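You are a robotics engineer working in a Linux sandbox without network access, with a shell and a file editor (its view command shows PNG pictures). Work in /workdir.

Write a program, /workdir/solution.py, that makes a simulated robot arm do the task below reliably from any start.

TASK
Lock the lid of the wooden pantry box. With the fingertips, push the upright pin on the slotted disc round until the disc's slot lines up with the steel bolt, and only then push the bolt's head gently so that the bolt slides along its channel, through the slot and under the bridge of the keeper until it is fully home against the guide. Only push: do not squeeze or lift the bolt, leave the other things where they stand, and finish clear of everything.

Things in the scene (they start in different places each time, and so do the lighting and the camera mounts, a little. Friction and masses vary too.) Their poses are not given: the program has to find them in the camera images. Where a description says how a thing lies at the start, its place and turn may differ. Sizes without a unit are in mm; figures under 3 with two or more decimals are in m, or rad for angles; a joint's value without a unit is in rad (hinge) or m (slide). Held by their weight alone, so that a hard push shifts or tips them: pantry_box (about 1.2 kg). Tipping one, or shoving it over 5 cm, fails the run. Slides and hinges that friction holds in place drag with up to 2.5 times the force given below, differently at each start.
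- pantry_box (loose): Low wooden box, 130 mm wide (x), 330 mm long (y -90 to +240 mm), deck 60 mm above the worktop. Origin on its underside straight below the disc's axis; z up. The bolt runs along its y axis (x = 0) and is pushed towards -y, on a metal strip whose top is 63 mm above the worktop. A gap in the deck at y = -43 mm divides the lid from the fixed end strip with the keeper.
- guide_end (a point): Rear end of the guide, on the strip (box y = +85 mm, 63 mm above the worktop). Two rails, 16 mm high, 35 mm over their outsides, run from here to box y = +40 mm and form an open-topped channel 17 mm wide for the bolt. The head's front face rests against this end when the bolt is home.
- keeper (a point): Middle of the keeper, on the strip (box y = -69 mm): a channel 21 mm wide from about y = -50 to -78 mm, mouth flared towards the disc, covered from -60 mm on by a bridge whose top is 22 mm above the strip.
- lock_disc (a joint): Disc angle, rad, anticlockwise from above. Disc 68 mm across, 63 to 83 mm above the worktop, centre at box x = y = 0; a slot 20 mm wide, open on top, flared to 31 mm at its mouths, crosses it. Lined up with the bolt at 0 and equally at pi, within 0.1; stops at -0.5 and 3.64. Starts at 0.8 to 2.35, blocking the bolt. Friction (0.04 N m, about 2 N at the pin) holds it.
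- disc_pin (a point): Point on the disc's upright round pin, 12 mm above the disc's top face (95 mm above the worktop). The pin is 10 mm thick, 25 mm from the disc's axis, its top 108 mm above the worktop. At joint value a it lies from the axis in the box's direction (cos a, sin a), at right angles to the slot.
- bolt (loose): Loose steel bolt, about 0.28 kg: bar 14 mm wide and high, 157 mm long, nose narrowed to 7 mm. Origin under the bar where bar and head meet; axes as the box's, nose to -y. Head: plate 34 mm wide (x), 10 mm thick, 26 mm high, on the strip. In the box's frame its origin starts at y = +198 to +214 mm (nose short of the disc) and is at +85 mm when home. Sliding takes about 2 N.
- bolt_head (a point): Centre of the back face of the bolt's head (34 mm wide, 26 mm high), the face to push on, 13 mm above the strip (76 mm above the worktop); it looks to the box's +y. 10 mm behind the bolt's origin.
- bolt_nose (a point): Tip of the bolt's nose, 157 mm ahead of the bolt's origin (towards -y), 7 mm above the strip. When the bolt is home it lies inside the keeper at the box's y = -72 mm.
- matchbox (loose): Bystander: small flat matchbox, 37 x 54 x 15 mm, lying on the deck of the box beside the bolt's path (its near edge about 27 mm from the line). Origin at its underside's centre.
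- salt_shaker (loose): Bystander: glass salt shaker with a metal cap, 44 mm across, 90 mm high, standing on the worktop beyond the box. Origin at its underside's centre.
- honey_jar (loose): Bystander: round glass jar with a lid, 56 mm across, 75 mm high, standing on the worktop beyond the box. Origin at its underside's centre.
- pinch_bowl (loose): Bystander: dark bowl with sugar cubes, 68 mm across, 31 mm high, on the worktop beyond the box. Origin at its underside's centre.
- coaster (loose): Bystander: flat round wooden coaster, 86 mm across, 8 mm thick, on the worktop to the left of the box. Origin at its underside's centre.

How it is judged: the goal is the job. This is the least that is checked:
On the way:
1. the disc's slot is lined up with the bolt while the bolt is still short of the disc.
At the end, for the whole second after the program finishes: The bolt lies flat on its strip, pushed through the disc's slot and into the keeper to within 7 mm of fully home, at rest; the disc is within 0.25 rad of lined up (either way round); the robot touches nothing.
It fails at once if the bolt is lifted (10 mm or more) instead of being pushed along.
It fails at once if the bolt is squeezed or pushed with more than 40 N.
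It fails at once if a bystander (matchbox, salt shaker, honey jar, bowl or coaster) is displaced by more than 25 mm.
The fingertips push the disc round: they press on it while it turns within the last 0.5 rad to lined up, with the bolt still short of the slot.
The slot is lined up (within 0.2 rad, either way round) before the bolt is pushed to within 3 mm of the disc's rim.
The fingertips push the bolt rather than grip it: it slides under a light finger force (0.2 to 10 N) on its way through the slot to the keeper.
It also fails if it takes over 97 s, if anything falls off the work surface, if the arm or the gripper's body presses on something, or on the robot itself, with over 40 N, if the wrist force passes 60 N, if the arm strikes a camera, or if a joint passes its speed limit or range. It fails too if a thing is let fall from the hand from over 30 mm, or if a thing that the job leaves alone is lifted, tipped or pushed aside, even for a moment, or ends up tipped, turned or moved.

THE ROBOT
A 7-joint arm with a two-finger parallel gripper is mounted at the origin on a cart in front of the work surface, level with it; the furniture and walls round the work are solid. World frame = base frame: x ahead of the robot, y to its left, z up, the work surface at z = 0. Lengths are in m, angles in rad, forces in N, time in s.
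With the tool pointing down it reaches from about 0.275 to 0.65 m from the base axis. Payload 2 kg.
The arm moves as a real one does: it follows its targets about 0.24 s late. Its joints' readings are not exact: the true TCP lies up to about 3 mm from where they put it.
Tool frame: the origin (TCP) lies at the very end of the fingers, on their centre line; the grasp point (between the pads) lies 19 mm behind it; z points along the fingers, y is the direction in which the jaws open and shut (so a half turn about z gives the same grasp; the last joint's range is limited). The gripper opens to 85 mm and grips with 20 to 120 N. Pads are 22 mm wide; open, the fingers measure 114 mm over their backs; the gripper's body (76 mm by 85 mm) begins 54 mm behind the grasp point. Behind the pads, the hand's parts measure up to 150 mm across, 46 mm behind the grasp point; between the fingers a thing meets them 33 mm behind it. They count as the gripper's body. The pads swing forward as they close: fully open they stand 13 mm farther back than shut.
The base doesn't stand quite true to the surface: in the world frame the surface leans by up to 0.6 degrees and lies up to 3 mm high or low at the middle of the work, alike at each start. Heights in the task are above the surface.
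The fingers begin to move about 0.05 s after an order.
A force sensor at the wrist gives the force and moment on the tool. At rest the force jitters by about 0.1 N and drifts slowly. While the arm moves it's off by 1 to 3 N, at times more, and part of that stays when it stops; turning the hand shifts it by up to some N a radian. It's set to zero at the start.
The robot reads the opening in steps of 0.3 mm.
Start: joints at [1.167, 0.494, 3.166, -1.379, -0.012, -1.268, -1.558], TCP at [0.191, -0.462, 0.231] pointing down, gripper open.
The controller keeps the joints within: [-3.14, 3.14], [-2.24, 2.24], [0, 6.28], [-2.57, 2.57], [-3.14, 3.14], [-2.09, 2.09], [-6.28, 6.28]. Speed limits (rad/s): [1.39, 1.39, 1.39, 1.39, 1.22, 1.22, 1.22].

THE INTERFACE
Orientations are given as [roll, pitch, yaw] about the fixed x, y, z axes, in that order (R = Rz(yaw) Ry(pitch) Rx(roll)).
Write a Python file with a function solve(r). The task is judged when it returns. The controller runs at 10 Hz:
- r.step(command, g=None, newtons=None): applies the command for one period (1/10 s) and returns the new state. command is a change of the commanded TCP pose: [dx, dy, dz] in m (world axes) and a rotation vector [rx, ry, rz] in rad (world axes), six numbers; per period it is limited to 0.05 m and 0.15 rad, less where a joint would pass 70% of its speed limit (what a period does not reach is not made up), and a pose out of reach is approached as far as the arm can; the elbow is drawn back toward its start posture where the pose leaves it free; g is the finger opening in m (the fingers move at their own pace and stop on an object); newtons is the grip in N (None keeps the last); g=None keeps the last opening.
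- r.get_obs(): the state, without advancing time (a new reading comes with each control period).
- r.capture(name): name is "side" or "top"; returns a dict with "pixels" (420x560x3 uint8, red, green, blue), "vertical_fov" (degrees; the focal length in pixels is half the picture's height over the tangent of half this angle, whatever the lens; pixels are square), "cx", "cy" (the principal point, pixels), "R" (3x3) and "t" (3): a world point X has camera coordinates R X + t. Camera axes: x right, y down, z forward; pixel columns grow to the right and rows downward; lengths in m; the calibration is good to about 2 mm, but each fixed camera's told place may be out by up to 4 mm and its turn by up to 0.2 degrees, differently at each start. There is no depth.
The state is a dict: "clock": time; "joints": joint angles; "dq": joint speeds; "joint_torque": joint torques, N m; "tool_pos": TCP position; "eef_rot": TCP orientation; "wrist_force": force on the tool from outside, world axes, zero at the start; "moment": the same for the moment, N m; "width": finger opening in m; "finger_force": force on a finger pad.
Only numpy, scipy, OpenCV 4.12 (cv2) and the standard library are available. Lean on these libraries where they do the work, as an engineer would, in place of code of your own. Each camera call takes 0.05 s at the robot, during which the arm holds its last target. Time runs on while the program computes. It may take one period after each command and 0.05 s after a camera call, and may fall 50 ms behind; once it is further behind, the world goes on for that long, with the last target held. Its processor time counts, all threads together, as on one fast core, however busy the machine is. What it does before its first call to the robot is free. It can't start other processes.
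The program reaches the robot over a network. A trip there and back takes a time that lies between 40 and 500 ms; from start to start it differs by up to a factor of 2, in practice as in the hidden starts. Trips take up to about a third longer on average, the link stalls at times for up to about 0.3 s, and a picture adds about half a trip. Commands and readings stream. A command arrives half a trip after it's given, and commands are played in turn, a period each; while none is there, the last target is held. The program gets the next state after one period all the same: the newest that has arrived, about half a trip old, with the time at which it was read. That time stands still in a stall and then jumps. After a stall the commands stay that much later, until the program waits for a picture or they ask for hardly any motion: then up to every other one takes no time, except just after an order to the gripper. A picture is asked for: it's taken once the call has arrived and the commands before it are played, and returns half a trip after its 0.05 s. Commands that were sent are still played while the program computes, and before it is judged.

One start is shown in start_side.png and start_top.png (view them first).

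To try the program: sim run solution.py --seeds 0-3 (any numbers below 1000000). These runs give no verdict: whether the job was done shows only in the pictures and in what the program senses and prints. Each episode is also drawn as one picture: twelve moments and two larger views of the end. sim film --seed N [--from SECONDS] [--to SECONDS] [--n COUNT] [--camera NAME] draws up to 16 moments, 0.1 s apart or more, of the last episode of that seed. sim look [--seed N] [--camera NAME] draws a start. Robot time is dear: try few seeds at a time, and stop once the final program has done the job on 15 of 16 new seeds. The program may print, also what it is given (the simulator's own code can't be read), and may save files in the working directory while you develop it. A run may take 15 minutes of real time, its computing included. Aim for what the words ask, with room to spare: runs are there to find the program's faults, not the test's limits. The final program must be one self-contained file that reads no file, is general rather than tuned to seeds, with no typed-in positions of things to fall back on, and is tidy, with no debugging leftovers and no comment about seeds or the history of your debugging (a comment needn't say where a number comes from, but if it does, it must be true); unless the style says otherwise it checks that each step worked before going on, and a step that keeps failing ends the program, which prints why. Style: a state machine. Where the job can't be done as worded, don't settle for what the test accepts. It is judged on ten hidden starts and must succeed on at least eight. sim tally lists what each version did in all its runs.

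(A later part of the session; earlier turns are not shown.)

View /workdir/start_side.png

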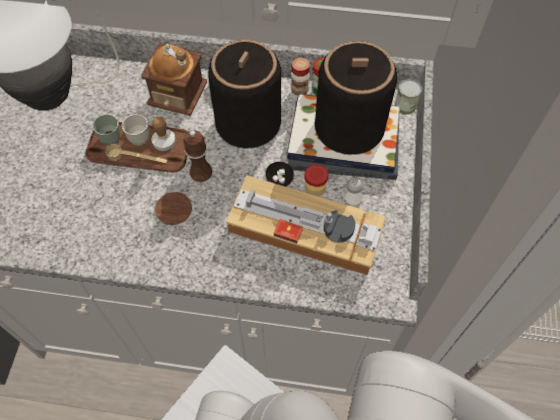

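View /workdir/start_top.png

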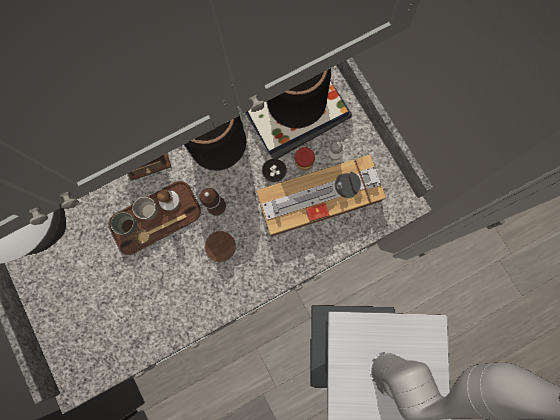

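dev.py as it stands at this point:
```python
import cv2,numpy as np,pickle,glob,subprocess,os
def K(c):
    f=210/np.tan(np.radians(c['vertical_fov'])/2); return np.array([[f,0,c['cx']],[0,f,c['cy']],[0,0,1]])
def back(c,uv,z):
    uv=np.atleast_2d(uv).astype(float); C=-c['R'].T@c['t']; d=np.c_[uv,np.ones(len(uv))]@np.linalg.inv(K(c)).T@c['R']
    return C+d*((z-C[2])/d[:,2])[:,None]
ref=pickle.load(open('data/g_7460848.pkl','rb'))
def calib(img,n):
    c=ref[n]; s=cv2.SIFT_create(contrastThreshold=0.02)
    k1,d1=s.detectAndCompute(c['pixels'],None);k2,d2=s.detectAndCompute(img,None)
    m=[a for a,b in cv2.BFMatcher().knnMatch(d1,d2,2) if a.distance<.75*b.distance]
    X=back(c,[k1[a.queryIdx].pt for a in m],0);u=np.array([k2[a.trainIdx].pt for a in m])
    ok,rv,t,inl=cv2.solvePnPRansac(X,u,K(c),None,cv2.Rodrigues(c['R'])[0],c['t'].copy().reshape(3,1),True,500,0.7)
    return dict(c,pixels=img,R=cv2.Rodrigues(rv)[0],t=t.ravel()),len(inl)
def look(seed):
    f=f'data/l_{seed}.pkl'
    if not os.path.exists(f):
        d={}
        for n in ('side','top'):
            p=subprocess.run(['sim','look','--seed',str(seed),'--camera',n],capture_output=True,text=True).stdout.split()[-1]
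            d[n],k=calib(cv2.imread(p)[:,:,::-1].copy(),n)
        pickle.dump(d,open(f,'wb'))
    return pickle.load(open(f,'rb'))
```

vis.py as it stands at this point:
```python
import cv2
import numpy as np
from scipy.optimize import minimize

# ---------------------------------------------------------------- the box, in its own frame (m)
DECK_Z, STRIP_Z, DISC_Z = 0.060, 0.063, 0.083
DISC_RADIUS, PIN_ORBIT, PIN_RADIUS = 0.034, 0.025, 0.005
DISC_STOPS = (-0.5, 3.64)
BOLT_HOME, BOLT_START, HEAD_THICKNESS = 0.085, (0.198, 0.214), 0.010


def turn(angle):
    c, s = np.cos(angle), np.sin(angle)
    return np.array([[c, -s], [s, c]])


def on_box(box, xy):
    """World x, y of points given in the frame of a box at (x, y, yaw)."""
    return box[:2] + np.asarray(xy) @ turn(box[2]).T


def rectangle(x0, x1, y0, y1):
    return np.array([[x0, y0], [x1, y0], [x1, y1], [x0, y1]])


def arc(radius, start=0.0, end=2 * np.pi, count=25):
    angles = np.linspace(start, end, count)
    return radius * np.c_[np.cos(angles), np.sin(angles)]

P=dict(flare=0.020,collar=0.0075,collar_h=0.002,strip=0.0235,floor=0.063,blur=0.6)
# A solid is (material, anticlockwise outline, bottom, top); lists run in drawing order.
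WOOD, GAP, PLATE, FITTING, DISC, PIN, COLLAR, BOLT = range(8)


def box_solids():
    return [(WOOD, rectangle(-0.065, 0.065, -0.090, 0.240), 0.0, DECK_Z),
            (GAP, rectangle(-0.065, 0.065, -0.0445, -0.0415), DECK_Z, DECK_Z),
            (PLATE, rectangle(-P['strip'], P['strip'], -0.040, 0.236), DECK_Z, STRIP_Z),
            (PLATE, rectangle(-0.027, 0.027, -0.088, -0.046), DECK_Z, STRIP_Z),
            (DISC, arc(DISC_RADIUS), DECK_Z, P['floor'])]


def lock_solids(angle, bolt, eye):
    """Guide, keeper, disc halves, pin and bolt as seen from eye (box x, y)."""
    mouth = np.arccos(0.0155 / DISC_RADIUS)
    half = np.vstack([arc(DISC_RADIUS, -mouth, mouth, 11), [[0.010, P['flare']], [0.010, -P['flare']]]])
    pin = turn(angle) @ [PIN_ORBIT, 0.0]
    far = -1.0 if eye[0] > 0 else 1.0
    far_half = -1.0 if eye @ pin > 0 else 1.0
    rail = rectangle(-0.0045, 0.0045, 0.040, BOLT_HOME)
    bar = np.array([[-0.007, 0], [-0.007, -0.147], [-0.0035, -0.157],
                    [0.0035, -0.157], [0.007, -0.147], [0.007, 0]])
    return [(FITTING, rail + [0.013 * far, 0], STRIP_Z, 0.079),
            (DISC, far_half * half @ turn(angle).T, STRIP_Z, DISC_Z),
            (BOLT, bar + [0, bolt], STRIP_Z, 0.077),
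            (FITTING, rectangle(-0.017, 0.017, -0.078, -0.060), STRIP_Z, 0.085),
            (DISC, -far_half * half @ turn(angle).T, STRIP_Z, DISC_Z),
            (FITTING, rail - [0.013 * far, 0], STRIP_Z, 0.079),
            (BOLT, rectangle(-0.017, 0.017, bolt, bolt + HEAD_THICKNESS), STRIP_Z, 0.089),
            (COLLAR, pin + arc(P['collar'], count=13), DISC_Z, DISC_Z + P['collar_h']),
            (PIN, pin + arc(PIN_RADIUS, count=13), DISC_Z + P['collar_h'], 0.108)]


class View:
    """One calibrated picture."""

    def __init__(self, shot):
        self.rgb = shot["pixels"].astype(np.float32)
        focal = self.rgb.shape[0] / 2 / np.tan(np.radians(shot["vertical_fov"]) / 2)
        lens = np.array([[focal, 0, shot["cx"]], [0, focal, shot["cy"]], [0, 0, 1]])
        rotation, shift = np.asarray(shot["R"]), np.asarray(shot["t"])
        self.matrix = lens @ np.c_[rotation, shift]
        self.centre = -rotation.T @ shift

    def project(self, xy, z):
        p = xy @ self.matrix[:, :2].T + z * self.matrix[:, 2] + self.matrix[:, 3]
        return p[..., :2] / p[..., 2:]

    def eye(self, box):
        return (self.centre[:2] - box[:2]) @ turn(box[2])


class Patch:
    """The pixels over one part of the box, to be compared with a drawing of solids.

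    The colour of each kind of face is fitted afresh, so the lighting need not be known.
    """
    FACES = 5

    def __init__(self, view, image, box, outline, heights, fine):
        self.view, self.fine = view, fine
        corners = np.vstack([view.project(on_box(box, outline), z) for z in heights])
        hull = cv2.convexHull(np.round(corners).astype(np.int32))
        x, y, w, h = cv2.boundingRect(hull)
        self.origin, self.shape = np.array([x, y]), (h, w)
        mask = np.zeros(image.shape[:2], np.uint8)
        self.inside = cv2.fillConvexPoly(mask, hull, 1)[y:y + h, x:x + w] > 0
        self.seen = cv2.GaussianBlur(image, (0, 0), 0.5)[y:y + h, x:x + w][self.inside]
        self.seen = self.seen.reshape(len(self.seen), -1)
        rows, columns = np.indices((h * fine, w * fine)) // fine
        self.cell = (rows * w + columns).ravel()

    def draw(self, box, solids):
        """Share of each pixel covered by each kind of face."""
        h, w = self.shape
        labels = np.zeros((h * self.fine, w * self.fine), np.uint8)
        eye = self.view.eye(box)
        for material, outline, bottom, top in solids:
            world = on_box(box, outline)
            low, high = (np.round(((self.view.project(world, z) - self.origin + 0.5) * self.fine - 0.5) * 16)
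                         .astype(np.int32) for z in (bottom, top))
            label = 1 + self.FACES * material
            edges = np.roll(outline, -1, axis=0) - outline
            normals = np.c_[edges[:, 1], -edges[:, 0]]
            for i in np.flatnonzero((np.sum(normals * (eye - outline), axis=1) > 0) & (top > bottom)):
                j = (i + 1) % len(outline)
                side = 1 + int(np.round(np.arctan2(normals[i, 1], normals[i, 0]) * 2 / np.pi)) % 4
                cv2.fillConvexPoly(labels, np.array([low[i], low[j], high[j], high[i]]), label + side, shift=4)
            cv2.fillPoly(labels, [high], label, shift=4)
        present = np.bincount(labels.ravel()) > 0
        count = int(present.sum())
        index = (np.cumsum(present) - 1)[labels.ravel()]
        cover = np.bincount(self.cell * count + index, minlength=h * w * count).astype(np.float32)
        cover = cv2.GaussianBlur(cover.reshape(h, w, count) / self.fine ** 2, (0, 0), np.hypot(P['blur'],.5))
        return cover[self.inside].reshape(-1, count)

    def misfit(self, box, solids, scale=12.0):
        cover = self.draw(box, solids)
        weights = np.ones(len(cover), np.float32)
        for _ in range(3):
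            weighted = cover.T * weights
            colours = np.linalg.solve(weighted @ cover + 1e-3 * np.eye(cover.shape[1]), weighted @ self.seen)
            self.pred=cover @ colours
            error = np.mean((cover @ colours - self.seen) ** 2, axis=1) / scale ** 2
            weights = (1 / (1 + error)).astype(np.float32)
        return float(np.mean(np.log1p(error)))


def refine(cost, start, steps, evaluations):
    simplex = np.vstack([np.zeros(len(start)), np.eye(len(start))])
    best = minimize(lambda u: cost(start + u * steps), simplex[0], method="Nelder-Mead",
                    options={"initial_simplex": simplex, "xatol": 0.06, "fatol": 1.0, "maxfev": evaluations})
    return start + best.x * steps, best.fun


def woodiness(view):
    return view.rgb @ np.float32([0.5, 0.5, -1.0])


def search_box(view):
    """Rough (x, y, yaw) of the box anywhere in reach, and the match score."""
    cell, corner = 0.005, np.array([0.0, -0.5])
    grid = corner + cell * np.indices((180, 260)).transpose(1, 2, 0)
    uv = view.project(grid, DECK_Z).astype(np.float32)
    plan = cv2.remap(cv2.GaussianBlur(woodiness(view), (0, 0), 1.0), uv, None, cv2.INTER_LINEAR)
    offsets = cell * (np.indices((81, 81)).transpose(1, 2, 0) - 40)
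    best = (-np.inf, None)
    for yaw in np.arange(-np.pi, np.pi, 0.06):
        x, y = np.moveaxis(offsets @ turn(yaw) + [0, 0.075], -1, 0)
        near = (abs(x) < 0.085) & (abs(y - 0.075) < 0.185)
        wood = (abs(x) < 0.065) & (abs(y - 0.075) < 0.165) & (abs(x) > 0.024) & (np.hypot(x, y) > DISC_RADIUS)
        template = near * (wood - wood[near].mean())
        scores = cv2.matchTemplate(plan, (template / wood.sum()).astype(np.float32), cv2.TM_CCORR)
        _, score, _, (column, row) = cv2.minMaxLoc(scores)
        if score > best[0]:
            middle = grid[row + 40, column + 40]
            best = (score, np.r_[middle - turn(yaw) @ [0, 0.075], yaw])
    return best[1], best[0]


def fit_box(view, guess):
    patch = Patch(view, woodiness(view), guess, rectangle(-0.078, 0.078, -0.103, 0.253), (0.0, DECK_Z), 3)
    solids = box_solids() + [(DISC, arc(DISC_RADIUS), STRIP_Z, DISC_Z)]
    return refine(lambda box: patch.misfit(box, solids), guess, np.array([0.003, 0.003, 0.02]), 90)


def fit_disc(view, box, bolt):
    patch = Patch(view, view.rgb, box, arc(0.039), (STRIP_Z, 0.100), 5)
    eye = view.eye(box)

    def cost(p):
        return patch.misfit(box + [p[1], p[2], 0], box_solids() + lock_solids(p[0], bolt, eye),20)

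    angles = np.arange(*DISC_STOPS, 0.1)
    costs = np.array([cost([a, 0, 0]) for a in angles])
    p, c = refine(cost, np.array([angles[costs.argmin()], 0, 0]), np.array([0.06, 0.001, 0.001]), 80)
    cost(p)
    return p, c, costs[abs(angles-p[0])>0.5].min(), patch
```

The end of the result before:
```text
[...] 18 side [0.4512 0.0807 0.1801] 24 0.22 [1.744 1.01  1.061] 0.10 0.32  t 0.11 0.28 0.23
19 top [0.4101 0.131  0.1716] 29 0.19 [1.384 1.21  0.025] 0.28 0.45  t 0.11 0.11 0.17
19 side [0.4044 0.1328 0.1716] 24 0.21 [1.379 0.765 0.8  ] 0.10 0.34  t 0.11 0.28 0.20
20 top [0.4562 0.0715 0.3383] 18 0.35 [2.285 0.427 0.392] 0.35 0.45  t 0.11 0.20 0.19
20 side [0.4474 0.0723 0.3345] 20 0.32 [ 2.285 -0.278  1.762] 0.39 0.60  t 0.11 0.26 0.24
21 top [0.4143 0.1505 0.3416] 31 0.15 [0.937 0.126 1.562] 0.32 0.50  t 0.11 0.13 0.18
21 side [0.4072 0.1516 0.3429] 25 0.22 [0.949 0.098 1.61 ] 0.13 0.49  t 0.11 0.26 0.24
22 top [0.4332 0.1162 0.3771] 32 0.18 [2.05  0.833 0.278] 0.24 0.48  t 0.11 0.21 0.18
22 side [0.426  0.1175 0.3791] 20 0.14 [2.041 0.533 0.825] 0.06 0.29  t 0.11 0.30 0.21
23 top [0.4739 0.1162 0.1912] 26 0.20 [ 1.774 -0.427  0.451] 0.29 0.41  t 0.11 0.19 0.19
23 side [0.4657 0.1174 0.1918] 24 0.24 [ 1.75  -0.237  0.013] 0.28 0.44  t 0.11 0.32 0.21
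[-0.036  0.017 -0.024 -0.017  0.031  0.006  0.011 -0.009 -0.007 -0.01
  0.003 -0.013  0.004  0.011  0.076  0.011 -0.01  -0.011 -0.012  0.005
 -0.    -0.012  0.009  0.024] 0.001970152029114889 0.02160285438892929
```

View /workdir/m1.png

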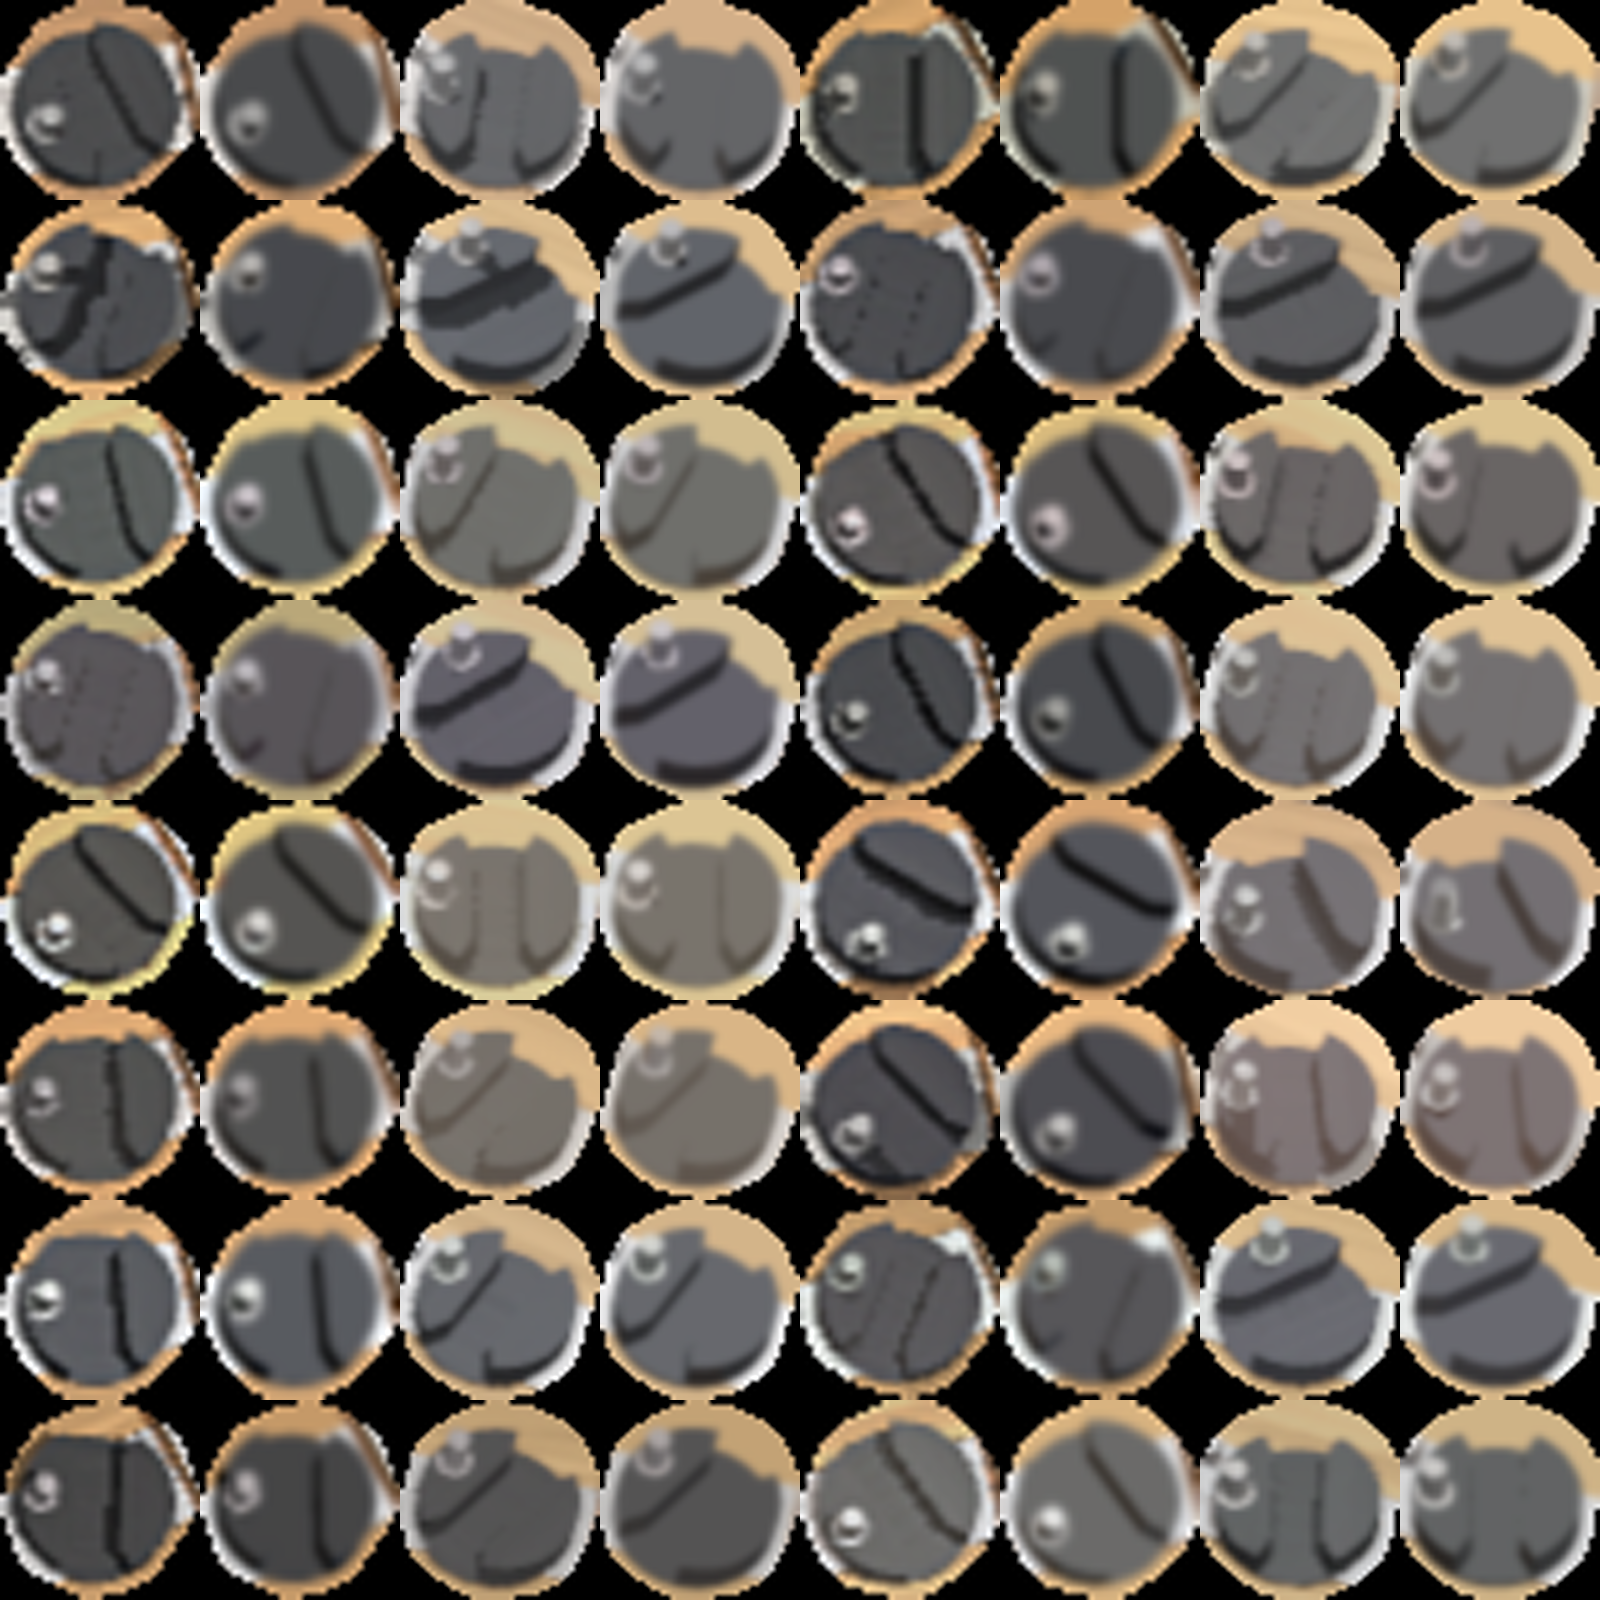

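```bash
cd /workdir; cat > t2.py <<'E'
import os; os.environ['OMP_NUM_THREADS']=os.environ['OPENBLAS_NUM_THREADS']='1'
from dev import look
from vis import *
import pickle
B=pickle.load(open('B.pkl','rb'))
V={k:View(look(k[0])[k[1]]) for k in B}
PA={k:Patch(V[k],V[k].rgb,B[k][0],arc(0.039),(STRIP_Z,0.1),5) for k in B}
def tot(n):
    return np.mean([PA[k].misfit(B[k][0]+[p[1],p[2],0],box_solids()+lock_solids(p[0],.206,V[k].eye(B[k][0])),20) for k in B if k[1]==n for p in [B[k][1]]])
for key,vals in dict(blur=[0.01,.2,.4,.6,.8],flare=[.014,.017,.02,.023,.026],collar=[.0065,.007,.0075,.008,.0085],collar_h=[.0005,.001,.002,.003],strip=[.022,.023,.024,.025],floor=[.061,.062,.063,.064]).items():
    o=P[key]
    for v in vals:
        P[key]=v;print(key,v,round(tot('top'),4),round(tot('side'),4))
    P[key]=o
for s in range(24):
    b=(B[s,'top'][0]+B[s,'side'][0])/2
    out=[]
    for n in ('top','side'):
        v=V[s,n];bx=B[s,n][0]
        pa=Patch(v,v.rgb,bx,rectangle(-.02,.02,-.06,.232),(STRIP_Z,.085),3)
        ys=np.arange(.08,.222,.002);c=np.array([pa.misfit(bx,box_solids()+lock_solids(B[s,n][1][0],y,v.eye(bx)),20) for y in ys]);out+=[ys[c.argmin()],c.min(),c[abs(ys-ys[c.argmin()])>.007].min()]
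    print(s,'mill in box',((np.array([.43,.478])-b[:2])@turn(b[2])).round(3),np.round(out,3))
E
python3 t2.py
```

```text
blur 0.01 0.2252 0.1543
blur 0.2 0.2245 0.1459
blur 0.4 0.2352 0.1324
blur 0.6 0.2665 0.1271
blur 0.8 0.314 0.1321
flare 0.014 0.2776 0.1391
flare 0.017 0.272 0.1324
flare 0.02 0.2665 0.1271
flare 0.023 0.2666 0.1291
flare 0.026 0.2712 0.1405
collar 0.0065 0.265 0.1289
collar 0.007 0.2664 0.1278
collar 0.0075 0.2665 0.1271
collar 0.008 0.2694 0.1278
collar 0.0085 0.2715 0.1291
collar_h 0.0005 0.2698 0.1303
collar_h 0.001 0.2691 0.1278
collar_h 0.002 0.2665 0.1271
collar_h 0.003 0.267 0.1271
strip 0.022 0.2654 0.1281
strip 0.023 0.2658 0.1271
strip 0.024 0.2707 0.1291
strip 0.025 0.2792 0.1334
floor 0.061 0.2686 0.1281
floor 0.062 0.268 0.1263
floor 0.063 0.2665 0.1271
floor 0.064 0.2664 0.1301
0 mill in box [0.069 0.38 ] [0.214 0.495 0.526 0.212 0.24  0.307]
1 mill in box [0.164 0.363] [0.206 0.387 0.44  0.206 0.266 0.315]
2 mill in box [0.077 0.368] [0.208 0.56  0.578 0.208 0.374 0.428]
3 mill in box [0.124 0.298] [0.206 0.468 0.518 0.204 0.289 0.347]
4 mill in box [0.083 0.383] [0.206 0.477 0.514 0.208 0.274 0.32 ]
5 mill in box [0.099 0.304] [0.212 0.521 0.526 0.212 0.327 0.38 ]
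6 mill in box [0.118 0.292] [0.21  0.317 0.338 0.208 0.236 0.277]
7 mill in box [0.08  0.382] [0.212 0.462 0.491 0.212 0.326 0.376]
8 mill in box [0.157 0.315] [0.202 0.482 0.49  0.206 0.285 0.326]
9 mill in box [0.128 0.304] [0.214 0.443 0.512 0.212 0.462 0.493]
10 mill in box [0.022 0.389] [0.2   0.422 0.473 0.2   0.167 0.205]
11 mill in box [0.057 0.392] [0.212 0.589 0.606 0.214 0.363 0.421]
12 mill in box [0.085 0.385] [0.202 0.516 0.537 0.202 0.319 0.387]
13 mill in box [0.132 0.358] [0.21  0.413 0.456 0.21  0.24  0.289]
14 mill in box [0.162 0.349] [0.206 0.509 0.545 0.208 0.213 0.243]
15 mill in box [0.11  0.269] [0.204 0.455 0.465 0.202 0.311 0.368]
16 mill in box [0.109 0.373] [0.2   0.519 0.575 0.2   0.322 0.384]
17 mill in box [0.089 0.35 ] [0.204 0.377 0.43  0.204 0.252 0.317]
18 mill in box [0.048 0.396] [0.206 0.429 0.46  0.208 0.264 0.318]
19 mill in box [0.082 0.337] [0.21  0.5   0.554 0.21  0.234 0.283]
20 mill in box [0.113 0.391] [0.198 0.575 0.612 0.196 0.586 0.613]
21 mill in box [0.128 0.302] [0.202 0.561 0.57  0.202 0.373 0.445]
22 mill in box [0.134 0.336] [0.214 0.496 0.505 0.214 0.23  0.298]
23 mill in box [0.03  0.362] [0.21  0.526 0.539 0.212 0.358 0.401]
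```

```bash
cd /workdir; cat > solution.py <<'E'
"""Lock the pantry box: push the disc's pin until the slot lines up, then push the bolt home.

The hand stays shut and pushes with the back of a fingertip.  After every push it parks out of
the cameras' view and the lock is measured again by fitting a drawing of it to both pictures.

    LOOK -> TURN_DISC -> LOOK -> ... -> PUSH_BOLT -> LOOK -> DONE   (or FAILED, with a reason)
"""
from dataclasses import dataclass
from enum import Enum, auto

import cv2
import numpy as np
from scipy.interpolate import BPoly
from scipy.optimize import minimize
from scipy.spatial.transform import Rotation

# The box, in its own frame (m, rad).
DECK_Z, STRIP_Z, DISC_Z = 0.060, 0.063, 0.083
DISC_RADIUS, PIN_ORBIT, PIN_RADIUS = 0.034, 0.025, 0.005
DISC_STOPS = (-0.5, 3.64)
BOLT_HOME, BOLT_FARTHEST, BOLT_LENGTH, HEAD_THICKNESS = 0.085, 0.214, 0.157, 0.010

# The hand and its routes (m, rad, s).
PERIOD = 0.1
FINGER_BACK = 0.007                     # from the TCP to the back of a shut fingertip
HOVER_Z, PIN_PUSH_Z, BOLT_PUSH_Z = 0.130, 0.095, 0.075
SWING_RADIUS = 0.30                     # keeps the hand clear of the wall beside the worktop
PARK = np.array([0.26, -0.15, 0.14])    # both cameras see the box past the arm from here
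GATE = np.array([0.32, 0.04, 0.135])    # bends the routes to and from the park away from the wall
TRAVEL_SPEED, DIP_SPEED, PIN_SPEED, BOLT_SPEED, CREEP_SPEED = 0.20, 0.04, 0.015, 0.025, 0.002
TURN_SPEED = 0.7

# Forces (N).
BUMP_FORCE, JAM_FORCE, SEAT_FORCE = 15.0, 9.0, 2.0

# What counts as done, and when to give up.
LINED_UP, HOME_GAP = 0.05, 0.003
FIRST_PUSH_SHORT = 0.25                 # the first push stops this far short and shows the hand's offset
MAX_LOOKS, MAX_TURNS, MAX_BOLT_PUSHES = 3, 4, 3
LAST_PUSH_START = 76.0


class StepFailed(Exception):
    """A step did not work; the message says why."""


# ------------------------------------------------------------------------------------ geometry

def turn(angle):
    c, s = np.cos(angle), np.sin(angle)
    return np.array([[c, -s], [s, c]])


def on_box(box, xy):
    """World x, y of points given in the frame of a box at (x, y, yaw)."""
    return box[:2] + np.asarray(xy) @ turn(box[2]).T


def rectangle(x0, x1, y0, y1):
    return np.array([[x0, y0], [x1, y0], [x1, y1], [x0, y1]])


def arc(radius, start=0.0, end=2 * np.pi, count=25):
    angles = np.linspace(start, end, count)
    return radius * np.c_[np.cos(angles), np.sin(angles)]


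def half_turn_wrap(angle):
    return (angle + np.pi / 2) % np.pi - np.pi / 2


# A solid is (material, anticlockwise outline, bottom, top); lists of them run in drawing order.
WOOD, GAP, PLATE, FITTING, DISC, PIN, COLLAR, BOLT = range(8)
BOX_SOLIDS = [(WOOD, rectangle(-0.065, 0.065, -0.090, 0.240), 0.0, DECK_Z),
              (GAP, rectangle(-0.065, 0.065, -0.0445, -0.0415), DECK_Z, DECK_Z),
              (PLATE, rectangle(-0.023, 0.023, -0.040, 0.236), DECK_Z, STRIP_Z),
              (PLATE, rectangle(-0.027, 0.027, -0.088, -0.046), DECK_Z, STRIP_Z),
              (DISC, arc(DISC_RADIUS), DECK_Z, STRIP_Z)]


def lock_solids(angle, bolt, eye):
    """The box with the disc at `angle` and the bolt at y = `bolt`, seen from `eye` (box x, y)."""
    mouth = np.arccos(0.0155 / DISC_RADIUS)
    half = np.vstack([arc(DISC_RADIUS, -mouth, mouth, 11), [[0.010, 0.021], [0.010, -0.021]]])
    pin = turn(angle) @ [PIN_ORBIT, 0.0]
    near_half = np.copysign(1, eye @ pin) * half @ turn(angle).T
    rail = rectangle(-0.0045, 0.0045, 0.040, BOLT_HOME)
    near_rail = np.array([np.copysign(0.013, eye[0]), 0.0])
    bar = np.array([[-0.007, 0], [-0.007, -0.147], [-0.0035, -BOLT_LENGTH],
                    [0.0035, -BOLT_LENGTH], [0.007, -0.147], [0.007, 0]])
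    return BOX_SOLIDS + [
        (FITTING, rail - near_rail, STRIP_Z, 0.079),
        (DISC, -near_half, STRIP_Z, DISC_Z),
        (BOLT, bar + [0, bolt], STRIP_Z, 0.077),
        (FITTING, rectangle(-0.017, 0.017, -0.078, -0.060), STRIP_Z, 0.085),
        (DISC, near_half, STRIP_Z, DISC_Z),
        (FITTING, rail + near_rail, STRIP_Z, 0.079),
        (BOLT, rectangle(-0.017, 0.017, bolt, bolt + HEAD_THICKNESS), STRIP_Z, 0.089),
        (COLLAR, pin + arc(0.0073, count=13), DISC_Z, 0.085),
        (PIN, pin + arc(PIN_RADIUS, count=13), 0.085, 0.108)]


# -------------------------------------------------------------------------------------- vision

class View:
    """One calibrated picture, smoothed so that both cameras are about equally sharp."""
    SMOOTHING = {"top": 0.8, "side": 0.5}

    def __init__(self, name, shot):
        self.rgb = cv2.GaussianBlur(np.asarray(shot["pixels"], np.float32), (0, 0), self.SMOOTHING[name])
        self.woodiness = self.rgb @ np.float32([0.5, 0.5, -1.0])
        focal = self.rgb.shape[0] / 2 / np.tan(np.radians(shot["vertical_fov"]) / 2)
        lens = np.array([[focal, 0, shot["cx"]], [0, focal, shot["cy"]], [0, 0, 1]])
        rotation, shift = np.asarray(shot["R"]), np.asarray(shot["t"])
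        self.matrix = lens @ np.c_[rotation, shift]
        self.centre = -rotation.T @ shift

    def project(self, xy, z):
        p = xy @ self.matrix[:, :2].T + z * self.matrix[:, 2] + self.matrix[:, 3]
        return p[..., :2] / p[..., 2:]

    def eye(self, box):
        return (self.centre[:2] - box[:2]) @ turn(box[2])


class Patch:
    """The pixels over one part of the box, to be compared with a drawing of solids.

    The colour of each kind of face is fitted afresh, so the lighting need not be known.
    """
    FACES = 5       # per material: the top, and sides looking four ways
    BLUR = 0.8      # pixels

    def __init__(self, view, image, box, outline, heights, fine, noise):
        self.view, self.fine, self.noise = view, fine, noise
        corners = np.vstack([view.project(on_box(box, outline), z) for z in heights])
        mask = np.zeros(image.shape[:2], np.uint8)
        cv2.fillConvexPoly(mask, cv2.convexHull(np.round(corners).astype(np.int32)), 1)
        x, y, w, h = cv2.boundingRect(mask)
        if w * h == 0:
            raise StepFailed("the box is not in the picture")
        self.origin, self.shape = np.array([x, y]), (h, w)
        self.inside = mask[y:y + h, x:x + w] > 0
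        self.seen = image[mask > 0].reshape(self.inside.sum(), -1)
        rows, columns = np.indices((h * fine, w * fine)) // fine
        self.cell = (rows * w + columns).ravel()

    def vertices(self, xy, z):
        """Outline points on the fine grid, with four fractional bits."""
        uv = (self.view.project(xy, z) - self.origin + 0.5) * self.fine - 0.5
        return np.round(uv * 16).astype(np.int32)

    def draw(self, box, solids):
        """The share of each pixel that each kind of face covers."""
        h, w = self.shape
        labels = np.zeros((h * self.fine, w * self.fine), np.uint8)
        eye = self.view.eye(box)
        for material, outline, bottom, top in solids:
            world = on_box(box, outline)
            low, high = self.vertices(world, bottom), self.vertices(world, top)
            label = 1 + self.FACES * material
            edges = np.roll(outline, -1, axis=0) - outline
            normals = np.c_[edges[:, 1], -edges[:, 0]]
            facing = np.sum(normals * (eye - outline), axis=1) > 0
            for i in np.flatnonzero(facing & (top > bottom)):
                j = (i + 1) % len(outline)
                side = 1 + int(np.round(np.arctan2(normals[i, 1], normals[i, 0]) * 2 / np.pi)) % 4
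                cv2.fillConvexPoly(labels, np.array([low[i], low[j], high[j], high[i]]), label + side, shift=4)
            cv2.fillPoly(labels, [high], label, shift=4)
        present = np.bincount(labels.ravel()) > 0
        count = int(present.sum())
        index = (np.cumsum(present) - 1)[labels.ravel()]
        cover = np.bincount(self.cell * count + index, minlength=h * w * count).astype(np.float32)
        cover = cv2.GaussianBlur(cover.reshape(h, w, count) / self.fine ** 2, (0, 0), self.BLUR)
        return cover[self.inside].reshape(-1, count)

    def misfit(self, box, solids):
        """Robust (Cauchy) difference between the drawing and the picture."""
        cover = self.draw(box, solids)
        weights = np.ones(len(cover), np.float32)
        for _ in range(3):
            weighted = cover.T * weights
            colours = np.linalg.solve(weighted @ cover + 1e-3 * np.eye(cover.shape[1]), weighted @ self.seen)
            error = np.mean((cover @ colours - self.seen) ** 2, axis=1) / self.noise ** 2
            weights = (1 / (1 + error)).astype(np.float32)
        return float(np.mean(np.log1p(error)))


def refine(cost, start, steps):
    """The minimum of `cost` near `start`; `steps` gives the scale of each unknown."""
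    simplex = np.vstack([np.zeros(len(start)), np.eye(len(start))])
    best = minimize(lambda u: cost(start + u * steps), simplex[0], method="Nelder-Mead",
                    options={"initial_simplex": simplex, "xatol": 0.05, "maxfev": 70})
    return start + best.x * steps


def search_box(views):
    """Rough (x, y, yaw) of the box, by matching its wooden deck in a plan of the workspace."""
    cell, reach, middle = 0.005, 40, np.array([0.0, 0.075])
    grid = np.array([0.0, -0.5]) + cell * np.indices((180, 260)).transpose(1, 2, 0)
    plan = np.mean([cv2.remap(view.woodiness, view.project(grid, DECK_Z).astype(np.float32), None,
                              cv2.INTER_LINEAR) for view in views], axis=0)
    offsets = cell * (np.indices((2 * reach + 1,) * 2).transpose(1, 2, 0) - reach)
    best_score, best_box = 8.0, None
    for yaw in np.arange(-np.pi, np.pi, 0.06):
        x, y = np.moveaxis(offsets @ turn(yaw), -1, 0)
        near = (abs(x) < 0.085) & (abs(y) < 0.185)
        wood = (abs(x) > 0.023) & (abs(x) < 0.065) & (abs(y) < 0.165)
        template = (near * (wood - wood[near].mean()) / wood.sum()).astype(np.float32)
        _, score, _, (column, row) = cv2.minMaxLoc(cv2.matchTemplate(plan, template, cv2.TM_CCORR))
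        if score > best_score:
            best_score, best_box = score, np.r_[grid[row + reach, column + reach], yaw]
    if best_box is None:
        raise StepFailed("no wooden box in the pictures")

    def disc_brightness(box):
        spots = on_box(box, arc(0.028))
        return sum(cv2.remap(view.rgb, view.project(spots[None], DISC_Z).astype(np.float32), None,
                             cv2.INTER_LINEAR).mean() for view in views)

    both_ways = [np.r_[best_box[:2] - turn(yaw) @ middle, yaw] for yaw in (best_box[2], best_box[2] + np.pi)]
    return min(both_ways, key=disc_brightness)


def fit_box(view, guess):
    patch = Patch(view, view.woodiness, guess, rectangle(-0.078, 0.078, -0.103, 0.253), (0.0, DECK_Z), 3, 12.0)
    solids = BOX_SOLIDS + [(DISC, arc(DISC_RADIUS), STRIP_Z, DISC_Z)]
    return refine(lambda box: patch.misfit(box, solids), guess, np.array([0.003, 0.003, 0.02]))


def scan(patches, boxes, values, solids_at):
    """The value whose drawing suits all the patches best."""
    costs = [sum(patch.misfit(box, solids_at(value, patch.view.eye(box))) for patch, box in zip(patches, boxes))
             for value in values]
    return float(values[np.argmin(costs)])


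def fit_bolt(views, boxes, angle):
    """The bolt's place along the box's y axis."""
    patches = [Patch(view, view.rgb, box, rectangle(-0.020, 0.020, -0.060, 0.232), (STRIP_Z, 0.085), 3, 20.0)
               for view, box in zip(views, boxes)]

    def solids_at(bolt, eye):
        return lock_solids(angle, bolt, eye)

    rough = scan(patches, boxes, np.arange(BOLT_HOME - 0.003, BOLT_FARTHEST + 0.006, 0.003), solids_at)
    return scan(patches, boxes, rough + np.linspace(-0.003, 0.003, 13), solids_at)


def fit_disc(patch, box, angle, bolt):
    """The disc's angle in one picture, and the box's pose centred on the disc."""
    eye = patch.view.eye(box)
    best = refine(lambda p: patch.misfit(box + [p[1], p[2], 0], lock_solids(p[0], bolt, eye)),
                  np.array([angle, 0.0, 0.0]), np.array([0.06, 0.001, 0.001]))
    return best[0], box + [best[1], best[2], 0]


@dataclass
class Lock:
    box: np.ndarray     # x, y, yaw in the world
    angle: float        # of the disc
    bolt: float         # y of the bolt's origin in the box's frame


def measure_lock(views, expected_bolt):
    """Measure the lock in each picture; the pictures have to agree."""
    guess = search_box(views)
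    boxes = [fit_box(view, guess) for view in views]
    patches = [Patch(view, view.rgb, box, arc(0.039), (STRIP_Z, 0.100), 5, 20.0) for view, box in zip(views, boxes)]
    rough = scan(patches, boxes, np.arange(*DISC_STOPS, 0.1), lambda a, eye: lock_solids(a, expected_bolt, eye))
    bolt = fit_bolt(views, boxes, rough)
    angles, boxes = zip(*(fit_disc(patch, box, rough, bolt) for patch, box in zip(patches, boxes)))
    apart = boxes[0] - boxes[1]
    print("   views", np.round(angles, 3), apart.round(4))
    if np.hypot(*apart[:2]) > 0.025 or abs(apart[2]) > 0.06 or np.ptp(angles) > 0.12:
        raise StepFailed("the two cameras disagree about the lock")
    return Lock(np.mean(boxes, axis=0), float(np.mean(angles)), bolt)


# -------------------------------------------------------------------------------------- motion

class Arm:
    """Moves the downward-pointing hand through poses (x, y, z, yaw), watching the wrist force."""

    def __init__(self, robot):
        self.robot = robot
        self.state = robot.get_obs()
        self.target = np.r_[self.state["tool_pos"], self.state["eef_rot"][2]]
        self.tare = self.force()

    def force(self):
        return np.array(self.state["wrist_force"], float)

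    def load(self):
        """The force on the hand since it was last at rest in the open."""
        return self.force() - self.tare

    def pose(self):
        yaw = self.target[3] + half_turn_wrap(self.state["eef_rot"][2] - self.target[3])
        return np.r_[self.state["tool_pos"], yaw]

    def send(self, pose):
        change = pose - self.target
        self.state = self.robot.step([*change[:3], 0.0, 0.0, change[3]], g=0.0, newtons=40.0)
        self.target = np.array(pose)

    def follow(self, path, speed, limit=BUMP_FORCE):
        """Run along a dense path of poses; False if the load passed `limit` and cut it short."""
        path = np.vstack([self.target, path])
        steps = np.diff(path, axis=0)
        swing = np.diff(np.arctan2(path[:, 1], path[:, 0]))
        seconds = np.maximum(np.linalg.norm(steps[:, :3], axis=1) / speed, abs(steps[:, 3] - swing) / TURN_SPEED)
        times = np.r_[0, np.cumsum(seconds)]
        pace = np.convolve(np.ones(max(1, int(np.ceil(times[-1] / PERIOD)))), np.ones(4))
        for time in times[-1] * np.cumsum(pace) / pace.sum():
            self.send(np.array([np.interp(time, times, column) for column in path.T]))
            if np.linalg.norm(self.load()) > limit:
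                return False
        return True

    def shift(self, offset, speed, limit=BUMP_FORCE):
        return self.follow([self.target + np.r_[offset, 0.0]], speed, limit)

    def rise(self):
        self.shift([0, 0, HOVER_Z - self.target[2]], 2 * DIP_SPEED, np.inf)

    def settle(self):
        """Hold until the readings show the arm at rest on its target, or at rest for good."""
        still = 0
        for _ in range(40):
            clock = self.state["clock"]
            self.send(self.target)
            if self.state["clock"] > clock:
                still = still + 1 if np.max(np.abs(self.state["dq"])) < 0.02 else 0
            if still >= (2 if np.linalg.norm((self.pose() - self.target)[:3]) < 0.001 else 10):
                return

    def travel(self, points, yaw):
        """Fly along the Bezier curve with these control points and check the arrival."""
        share = np.linspace(0, 1, 40)
        curve = BPoly(np.vstack([self.target[:3], *points])[:, None], [0, 1])(share)
        goal = np.r_[points[-1], yaw]
        if not self.follow(np.c_[curve, self.target[3] + share * (yaw - self.target[3])], TRAVEL_SPEED):
            raise StepFailed("the hand bumped into something on its way")
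        for _ in range(3):
            self.settle()
            miss = goal - self.pose()
            if np.linalg.norm(miss[:3]) < 0.001 and abs(miss[3]) < 0.02:
                self.tare = self.force()
                return
            print("   miss", miss.round(4))
            self.target = self.pose()
            self.follow([goal], DIP_SPEED)
        raise StepFailed("the arm cannot reach its goal")

    def leave_start(self):
        """Draw the hand in towards the base, then swing it round to the park."""
        bearing = np.arctan2(self.target[1], self.target[0])
        inward = np.r_[turn(bearing) @ [SWING_RADIUS, 0.0], self.target[2]]
        self.travel([inward, PARK], self.target[3] + np.arctan2(PARK[1], PARK[0]) - bearing)

    def park(self):
        self.travel([GATE, PARK], self.target[3])

    def approach(self, pose):
        """From the park to above `pose`, then straight down; False if the hand met something."""
        self.travel([GATE, np.r_[pose[:2], HOVER_Z]], pose[3])
        return self.follow([pose], DIP_SPEED, JAM_FORCE)


# --------------------------------------------------------------------------------------- the job

class State(Enum):
    LOOK = auto()
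    TURN_DISC = auto()
    PUSH_BOLT = auto()
    DONE = auto()
    FAILED = auto()


class Job:
    def __init__(self, robot):
        self.robot = robot
        self.arm = Arm(robot)
        self.lock = None
        self.offset = 0.0           # how much farther along the box's y the finger is than the cameras imply
        self.aimed_angle = None     # where the last push should have left the disc
        self.expected_bolt = BOLT_FARTHEST
        self.turns = self.bolt_pushes = 0

    def run(self):
        handlers = {State.LOOK: self.look, State.TURN_DISC: self.turn_disc, State.PUSH_BOLT: self.push_bolt}
        state = State.LOOK
        try:
            self.arm.leave_start()
            while state is not State.DONE:
                state = handlers[state]()
            print("Locked: the bolt is home and the hand is clear.")
        except StepFailed as reason:
            print(f"Stopped in {state.name}: {reason}.")

    def report(self, text):
        print(f"{self.robot.get_obs()['clock']:5.1f} s  {text}")

    def finger_pose(self, contact, heading, z, yaw):
        """The hand's pose when a fingertip's back is at `contact`, facing `heading` (box frame)."""
        centre = np.asarray(contact) - FINGER_BACK * heading - [0.0, self.offset]
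        return np.r_[on_box(self.lock.box, centre), z, yaw]

    def nearest_yaw(self, angle):
        """The hand's yaw, nearest the present one, that lays the pads' width along `angle` (box frame)."""
        return self.arm.target[3] + half_turn_wrap(self.lock.box[2] + angle - self.arm.target[3])

    def measure(self):
        for looks_left in reversed(range(MAX_LOOKS)):
            views = [View(name, self.robot.capture(name)) for name in ("top", "side")]
            try:
                return measure_lock(views, self.expected_bolt)
            except StepFailed:
                if not looks_left:
                    raise

    def look(self):
        """Measure the lock, which also checks the last push, and choose what to do next."""
        lock = self.lock = self.measure()
        self.expected_bolt = lock.bolt
        if self.aimed_angle is not None:
            self.offset += PIN_ORBIT * (np.sin(lock.angle) - np.sin(self.aimed_angle))
            self.aimed_angle = None
        skew, gap = abs(half_turn_wrap(lock.angle)), lock.bolt - BOLT_HOME
        self.report(f"disc {lock.angle:.3f} rad, bolt {gap * 1000:.1f} mm from home, box {lock.box.round(4)}, "
                    f"hand offset {self.offset * 1000:.1f} mm")
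        if gap < HOME_GAP:
            return State.DONE
        if self.robot.get_obs()["clock"] > LAST_PUSH_START:
            raise StepFailed("no time is left for another push")
        bolt_in_slot = lock.bolt - BOLT_LENGTH < DISC_RADIUS
        return State.PUSH_BOLT if skew < LINED_UP or bolt_in_slot else State.TURN_DISC

    def turn_disc(self):
        """Push the pin along its circle towards the nearer lined-up angle."""
        if self.turns == MAX_TURNS:
            raise StepFailed("the slot will not line up")
        start = self.lock.angle
        goal = start - half_turn_wrap(start)
        sense = np.sign(goal - start)
        aim = goal - sense * FIRST_PUSH_SHORT if self.turns == 0 else goal
        self.turns += 1
        yaw = self.nearest_yaw(start)

        def pose(share, standoff=0.0):
            """The finger turns as it goes, to end square to the bolt."""
            facing = start + share * (goal - start)
            heading = turn(facing) @ [0.0, sense]
            pin = turn(start + share * (aim - start)) @ [PIN_ORBIT, 0.0]
            return self.finger_pose(pin - (PIN_RADIUS + standoff) * heading, heading, PIN_PUSH_Z, yaw + facing - start)

        if (self.arm.approach(pose(0, standoff=0.012))
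                and self.arm.follow([pose(share) for share in np.linspace(0, 1, 30)], PIN_SPEED)):
            self.arm.settle()
            self.aimed_angle = aim
            self.arm.follow([pose(1, standoff=0.006)], DIP_SPEED, np.inf)
        else:
            self.report("the finger met too much resistance at the disc")
        self.arm.rise()
        self.arm.park()
        return State.LOOK

    def push_bolt(self):
        """Slide the bolt nearly home, then creep on until its head is felt to meet the guide."""
        if self.bolt_pushes == MAX_BOLT_PUSHES:
            raise StepFailed("the bolt will not go home")
        self.bolt_pushes += 1
        heading, yaw = np.array([0.0, -1.0]), self.nearest_yaw(0.0)
        ahead = np.r_[turn(self.lock.box[2]) @ heading, 0.0]

        def pose(bolt):
            return self.finger_pose([0.0, bolt + HEAD_THICKNESS], heading, BOLT_PUSH_Z, yaw)

        if (self.arm.approach(pose(self.lock.bolt + 0.012))
                and self.arm.follow([pose(BOLT_HOME + 0.006)], BOLT_SPEED, JAM_FORCE)):
            self.arm.settle()
            self.report("creep")
            self.arm.follow([pose(BOLT_HOME - 0.002)], CREEP_SPEED, JAM_FORCE)
            self.arm.settle()
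            self.expected_bolt = BOLT_HOME
        else:
            self.report("the finger met too much resistance at the bolt")
        self.arm.shift(-0.008 * ahead, DIP_SPEED, np.inf)
        self.arm.rise()
        self.arm.park()
        return State.LOOK


def solve(r):
    Job(r).run()
E
cat > t3.py <<'E'
import os,sys; os.environ['OMP_NUM_THREADS']=os.environ['OPENBLAS_NUM_THREADS']='1'
from dev import look
from solution import *
import time
cv2.setNumThreads(1)
for s in range(int(sys.argv[1]),int(sys.argv[2])):
    d=look(s);t=time.time();print(s,measure_lock([View(n,d[n]) for n in ('top','side')],.214),round(time.time()-t,2))
E
python3 t3.py 0 24
cat > mk.sh <<'E'
cp solution.py logged.py
cat >> logged.py <<'F'

import pickle
class Spy:
    def __init__(s,r): s.r=r; s.log=[]; s.pics=[]; s.job=None
    def get_obs(s): return s.r.get_obs()
    def step(s,c,**k):
        o=s.r.step(c,**k); s.log.append((s.job.arm.target.copy(),o,s.job.arm.tare.copy(),s.job.lock)); return o
    def capture(s,n):
        c=s.r.capture(n); s.pics.append((n,c)); return c
def solve(r):
    s=Spy(r); s.job=Job(s)
    try: s.job.run()
    finally:
        k=int(abs(s.pics[0][1]['t'][0])*1e6); print('log',k)
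        pickle.dump((s.log,s.pics),open(f'/workdir/data/r_{k}.pkl','wb'))
F
E
python3 -c "import matplotlib"
```

```text
   views [1.842 1.881] [ 0.0067 -0.0018 -0.0006]
0 Lock(box=array([0.42116686, 0.09200413, 0.15425924]), angle=1.86170995297437, bolt=0.21200000000000013) 1.59
   views [1.043 1.033] [ 0.0026 -0.0042 -0.0029]
1 Lock(box=array([0.45404458, 0.08099217, 0.48230637]), angle=1.0380308452334117, bolt=0.20650000000000013) 1.6
   views [0.995 0.979] [ 0.0064 -0.0024 -0.0026]
2 Lock(box=array([0.42165484, 0.10116056, 0.18181952]), angle=0.9868618600811986, bolt=0.20900000000000013) 1.79
   views [0.895 0.864] [ 0.0071 -0.0023 -0.005 ]
3 Lock(box=array([0.41736816, 0.15683037, 0.35367646]), angle=0.8792618649635613, bolt=0.20500000000000013) 1.7
   views [1.465 1.451] [ 0.004  -0.0044 -0.0056]
4 Lock(box=array([0.44361285, 0.08730719, 0.24480841]), angle=1.4581839834506967, bolt=0.20700000000000013) 1.66
   views [1.884 1.849] [ 0.0066 -0.0027 -0.0025]
5 Lock(box=array([0.4008504 , 0.16052702, 0.22219714]), angle=1.866350775096864, bolt=0.21200000000000013) 1.71
   views [1.031 1.03 ] [ 0.0084 -0.0021  0.0008]
6 Lock(box=array([0.39733477, 0.16573198, 0.27899477]), angle=1.0302531540939512, bolt=0.20800000000000013) 1.69
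   views [1.77  1.797] [ 0.008  -0.0022  0.0038]
7 Lock(box=array([0.43865826, 0.08804529, 0.22864753]), angle=1.7835769248822375, bolt=0.21150000000000013) 2.14
   views [1.762 1.767] [ 0.0042 -0.0035 -0.0043]
8 Lock(box=array([0.41833568, 0.12693955, 0.42561874]), angle=1.7646129429759292, bolt=0.20450000000000013) 2.38
   views [2.215 2.254] [0.0134 0.0027 0.0114]
9 Lock(box=array([0.43392858, 0.14747052, 0.41120995]), angle=2.2343483560082205, bolt=0.21450000000000014) 1.64
   views [1.346 1.324] [ 0.0083 -0.0023  0.0028]
10 Lock(box=array([0.48555994, 0.09270517, 0.19714013]), angle=1.334620981643003, bolt=0.20150000000000012) 1.79
   views [2.12  2.149] [ 0.0065 -0.0021 -0.0022]
11 Lock(box=array([0.43497031, 0.08266406, 0.15731811]), angle=2.1346339465668596, bolt=0.21250000000000013) 2.39
   views [1.43  1.429] [ 0.0036 -0.0043 -0.0048]
12 Lock(box=array([0.42990961, 0.08443828, 0.21395134]), angle=1.4295621927871291, bolt=0.20250000000000012) 1.97
   views [0.795 0.813] [ 0.0074 -0.0028 -0.0022]
13 Lock(box=array([0.42598481, 0.09694789, 0.34186361]), angle=0.8042854286412029, bolt=0.21050000000000013) 2.11
   views [1.087 1.03 ] [ 0.0035 -0.0044 -0.0066]
14 Lock(box=array([0.43763059, 0.09443211, 0.45075697]), angle=1.058210677578641, bolt=0.20750000000000013) 2.01
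   views [1.949 1.932] [ 0.0068 -0.0021 -0.002 ]
15 Lock(box=array([0.39804315, 0.19024517, 0.27549301]), angle=1.9402441458739528, bolt=0.20450000000000013) 2.13
   views [1.845 1.86 ] [ 0.0048 -0.0027 -0.0039]
16 Lock(box=array([0.42515691, 0.09073026, 0.27148504]), angle=1.8521890265783325, bolt=0.19950000000000012) 1.92
   views [1.373 1.363] [ 0.0074 -0.0023 -0.0029]
17 Lock(box=array([0.44106129, 0.11837662, 0.27887685]), angle=1.3681581006494188, bolt=0.20450000000000013) 1.71
   views [1.744 1.748] [ 0.006  -0.0024 -0.0035]
18 Lock(box=array([0.45507315, 0.08052411, 0.18048984]), angle=1.7463489021950593, bolt=0.20700000000000013) 2.33
   views [1.382 1.385] [ 0.006  -0.0024 -0.0098]
19 Lock(box=array([0.40811193, 0.13260669, 0.17401864]), angle=1.3835271769943862, bolt=0.21000000000000013) 1.95
   views [2.264 2.29 ] [ 0.009  -0.002   0.0041]
20 Lock(box=array([0.45185294, 0.07268284, 0.33364132]), angle=2.277200413892806, bolt=0.19800000000000012) 2.31
   views [0.913 0.926] [ 0.0072 -0.0014 -0.0001]
21 Lock(box=array([0.41082967, 0.15265935, 0.34451869]), angle=0.9196433587006902, bolt=0.20200000000000012) 1.98
   views [2.048 2.044] [ 0.0073 -0.0019 -0.0032]
22 Lock(box=array([0.4301869 , 0.11746637, 0.37627122]), angle=2.0457060773091342, bolt=0.21550000000000014) 1.9
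   views [1.734 1.75 ] [ 0.0074 -0.001  -0.0026]
23 Lock(box=array([0.46929797, 0.11714162, 0.19057806]), angle=1.7419922708937303, bolt=0.21200000000000013) 1.99
Traceback (most recent call last):
  File "<string>", line 1, in <module>
    import matplotlib
ModuleNotFoundError: No module named 'matplotlib'
```

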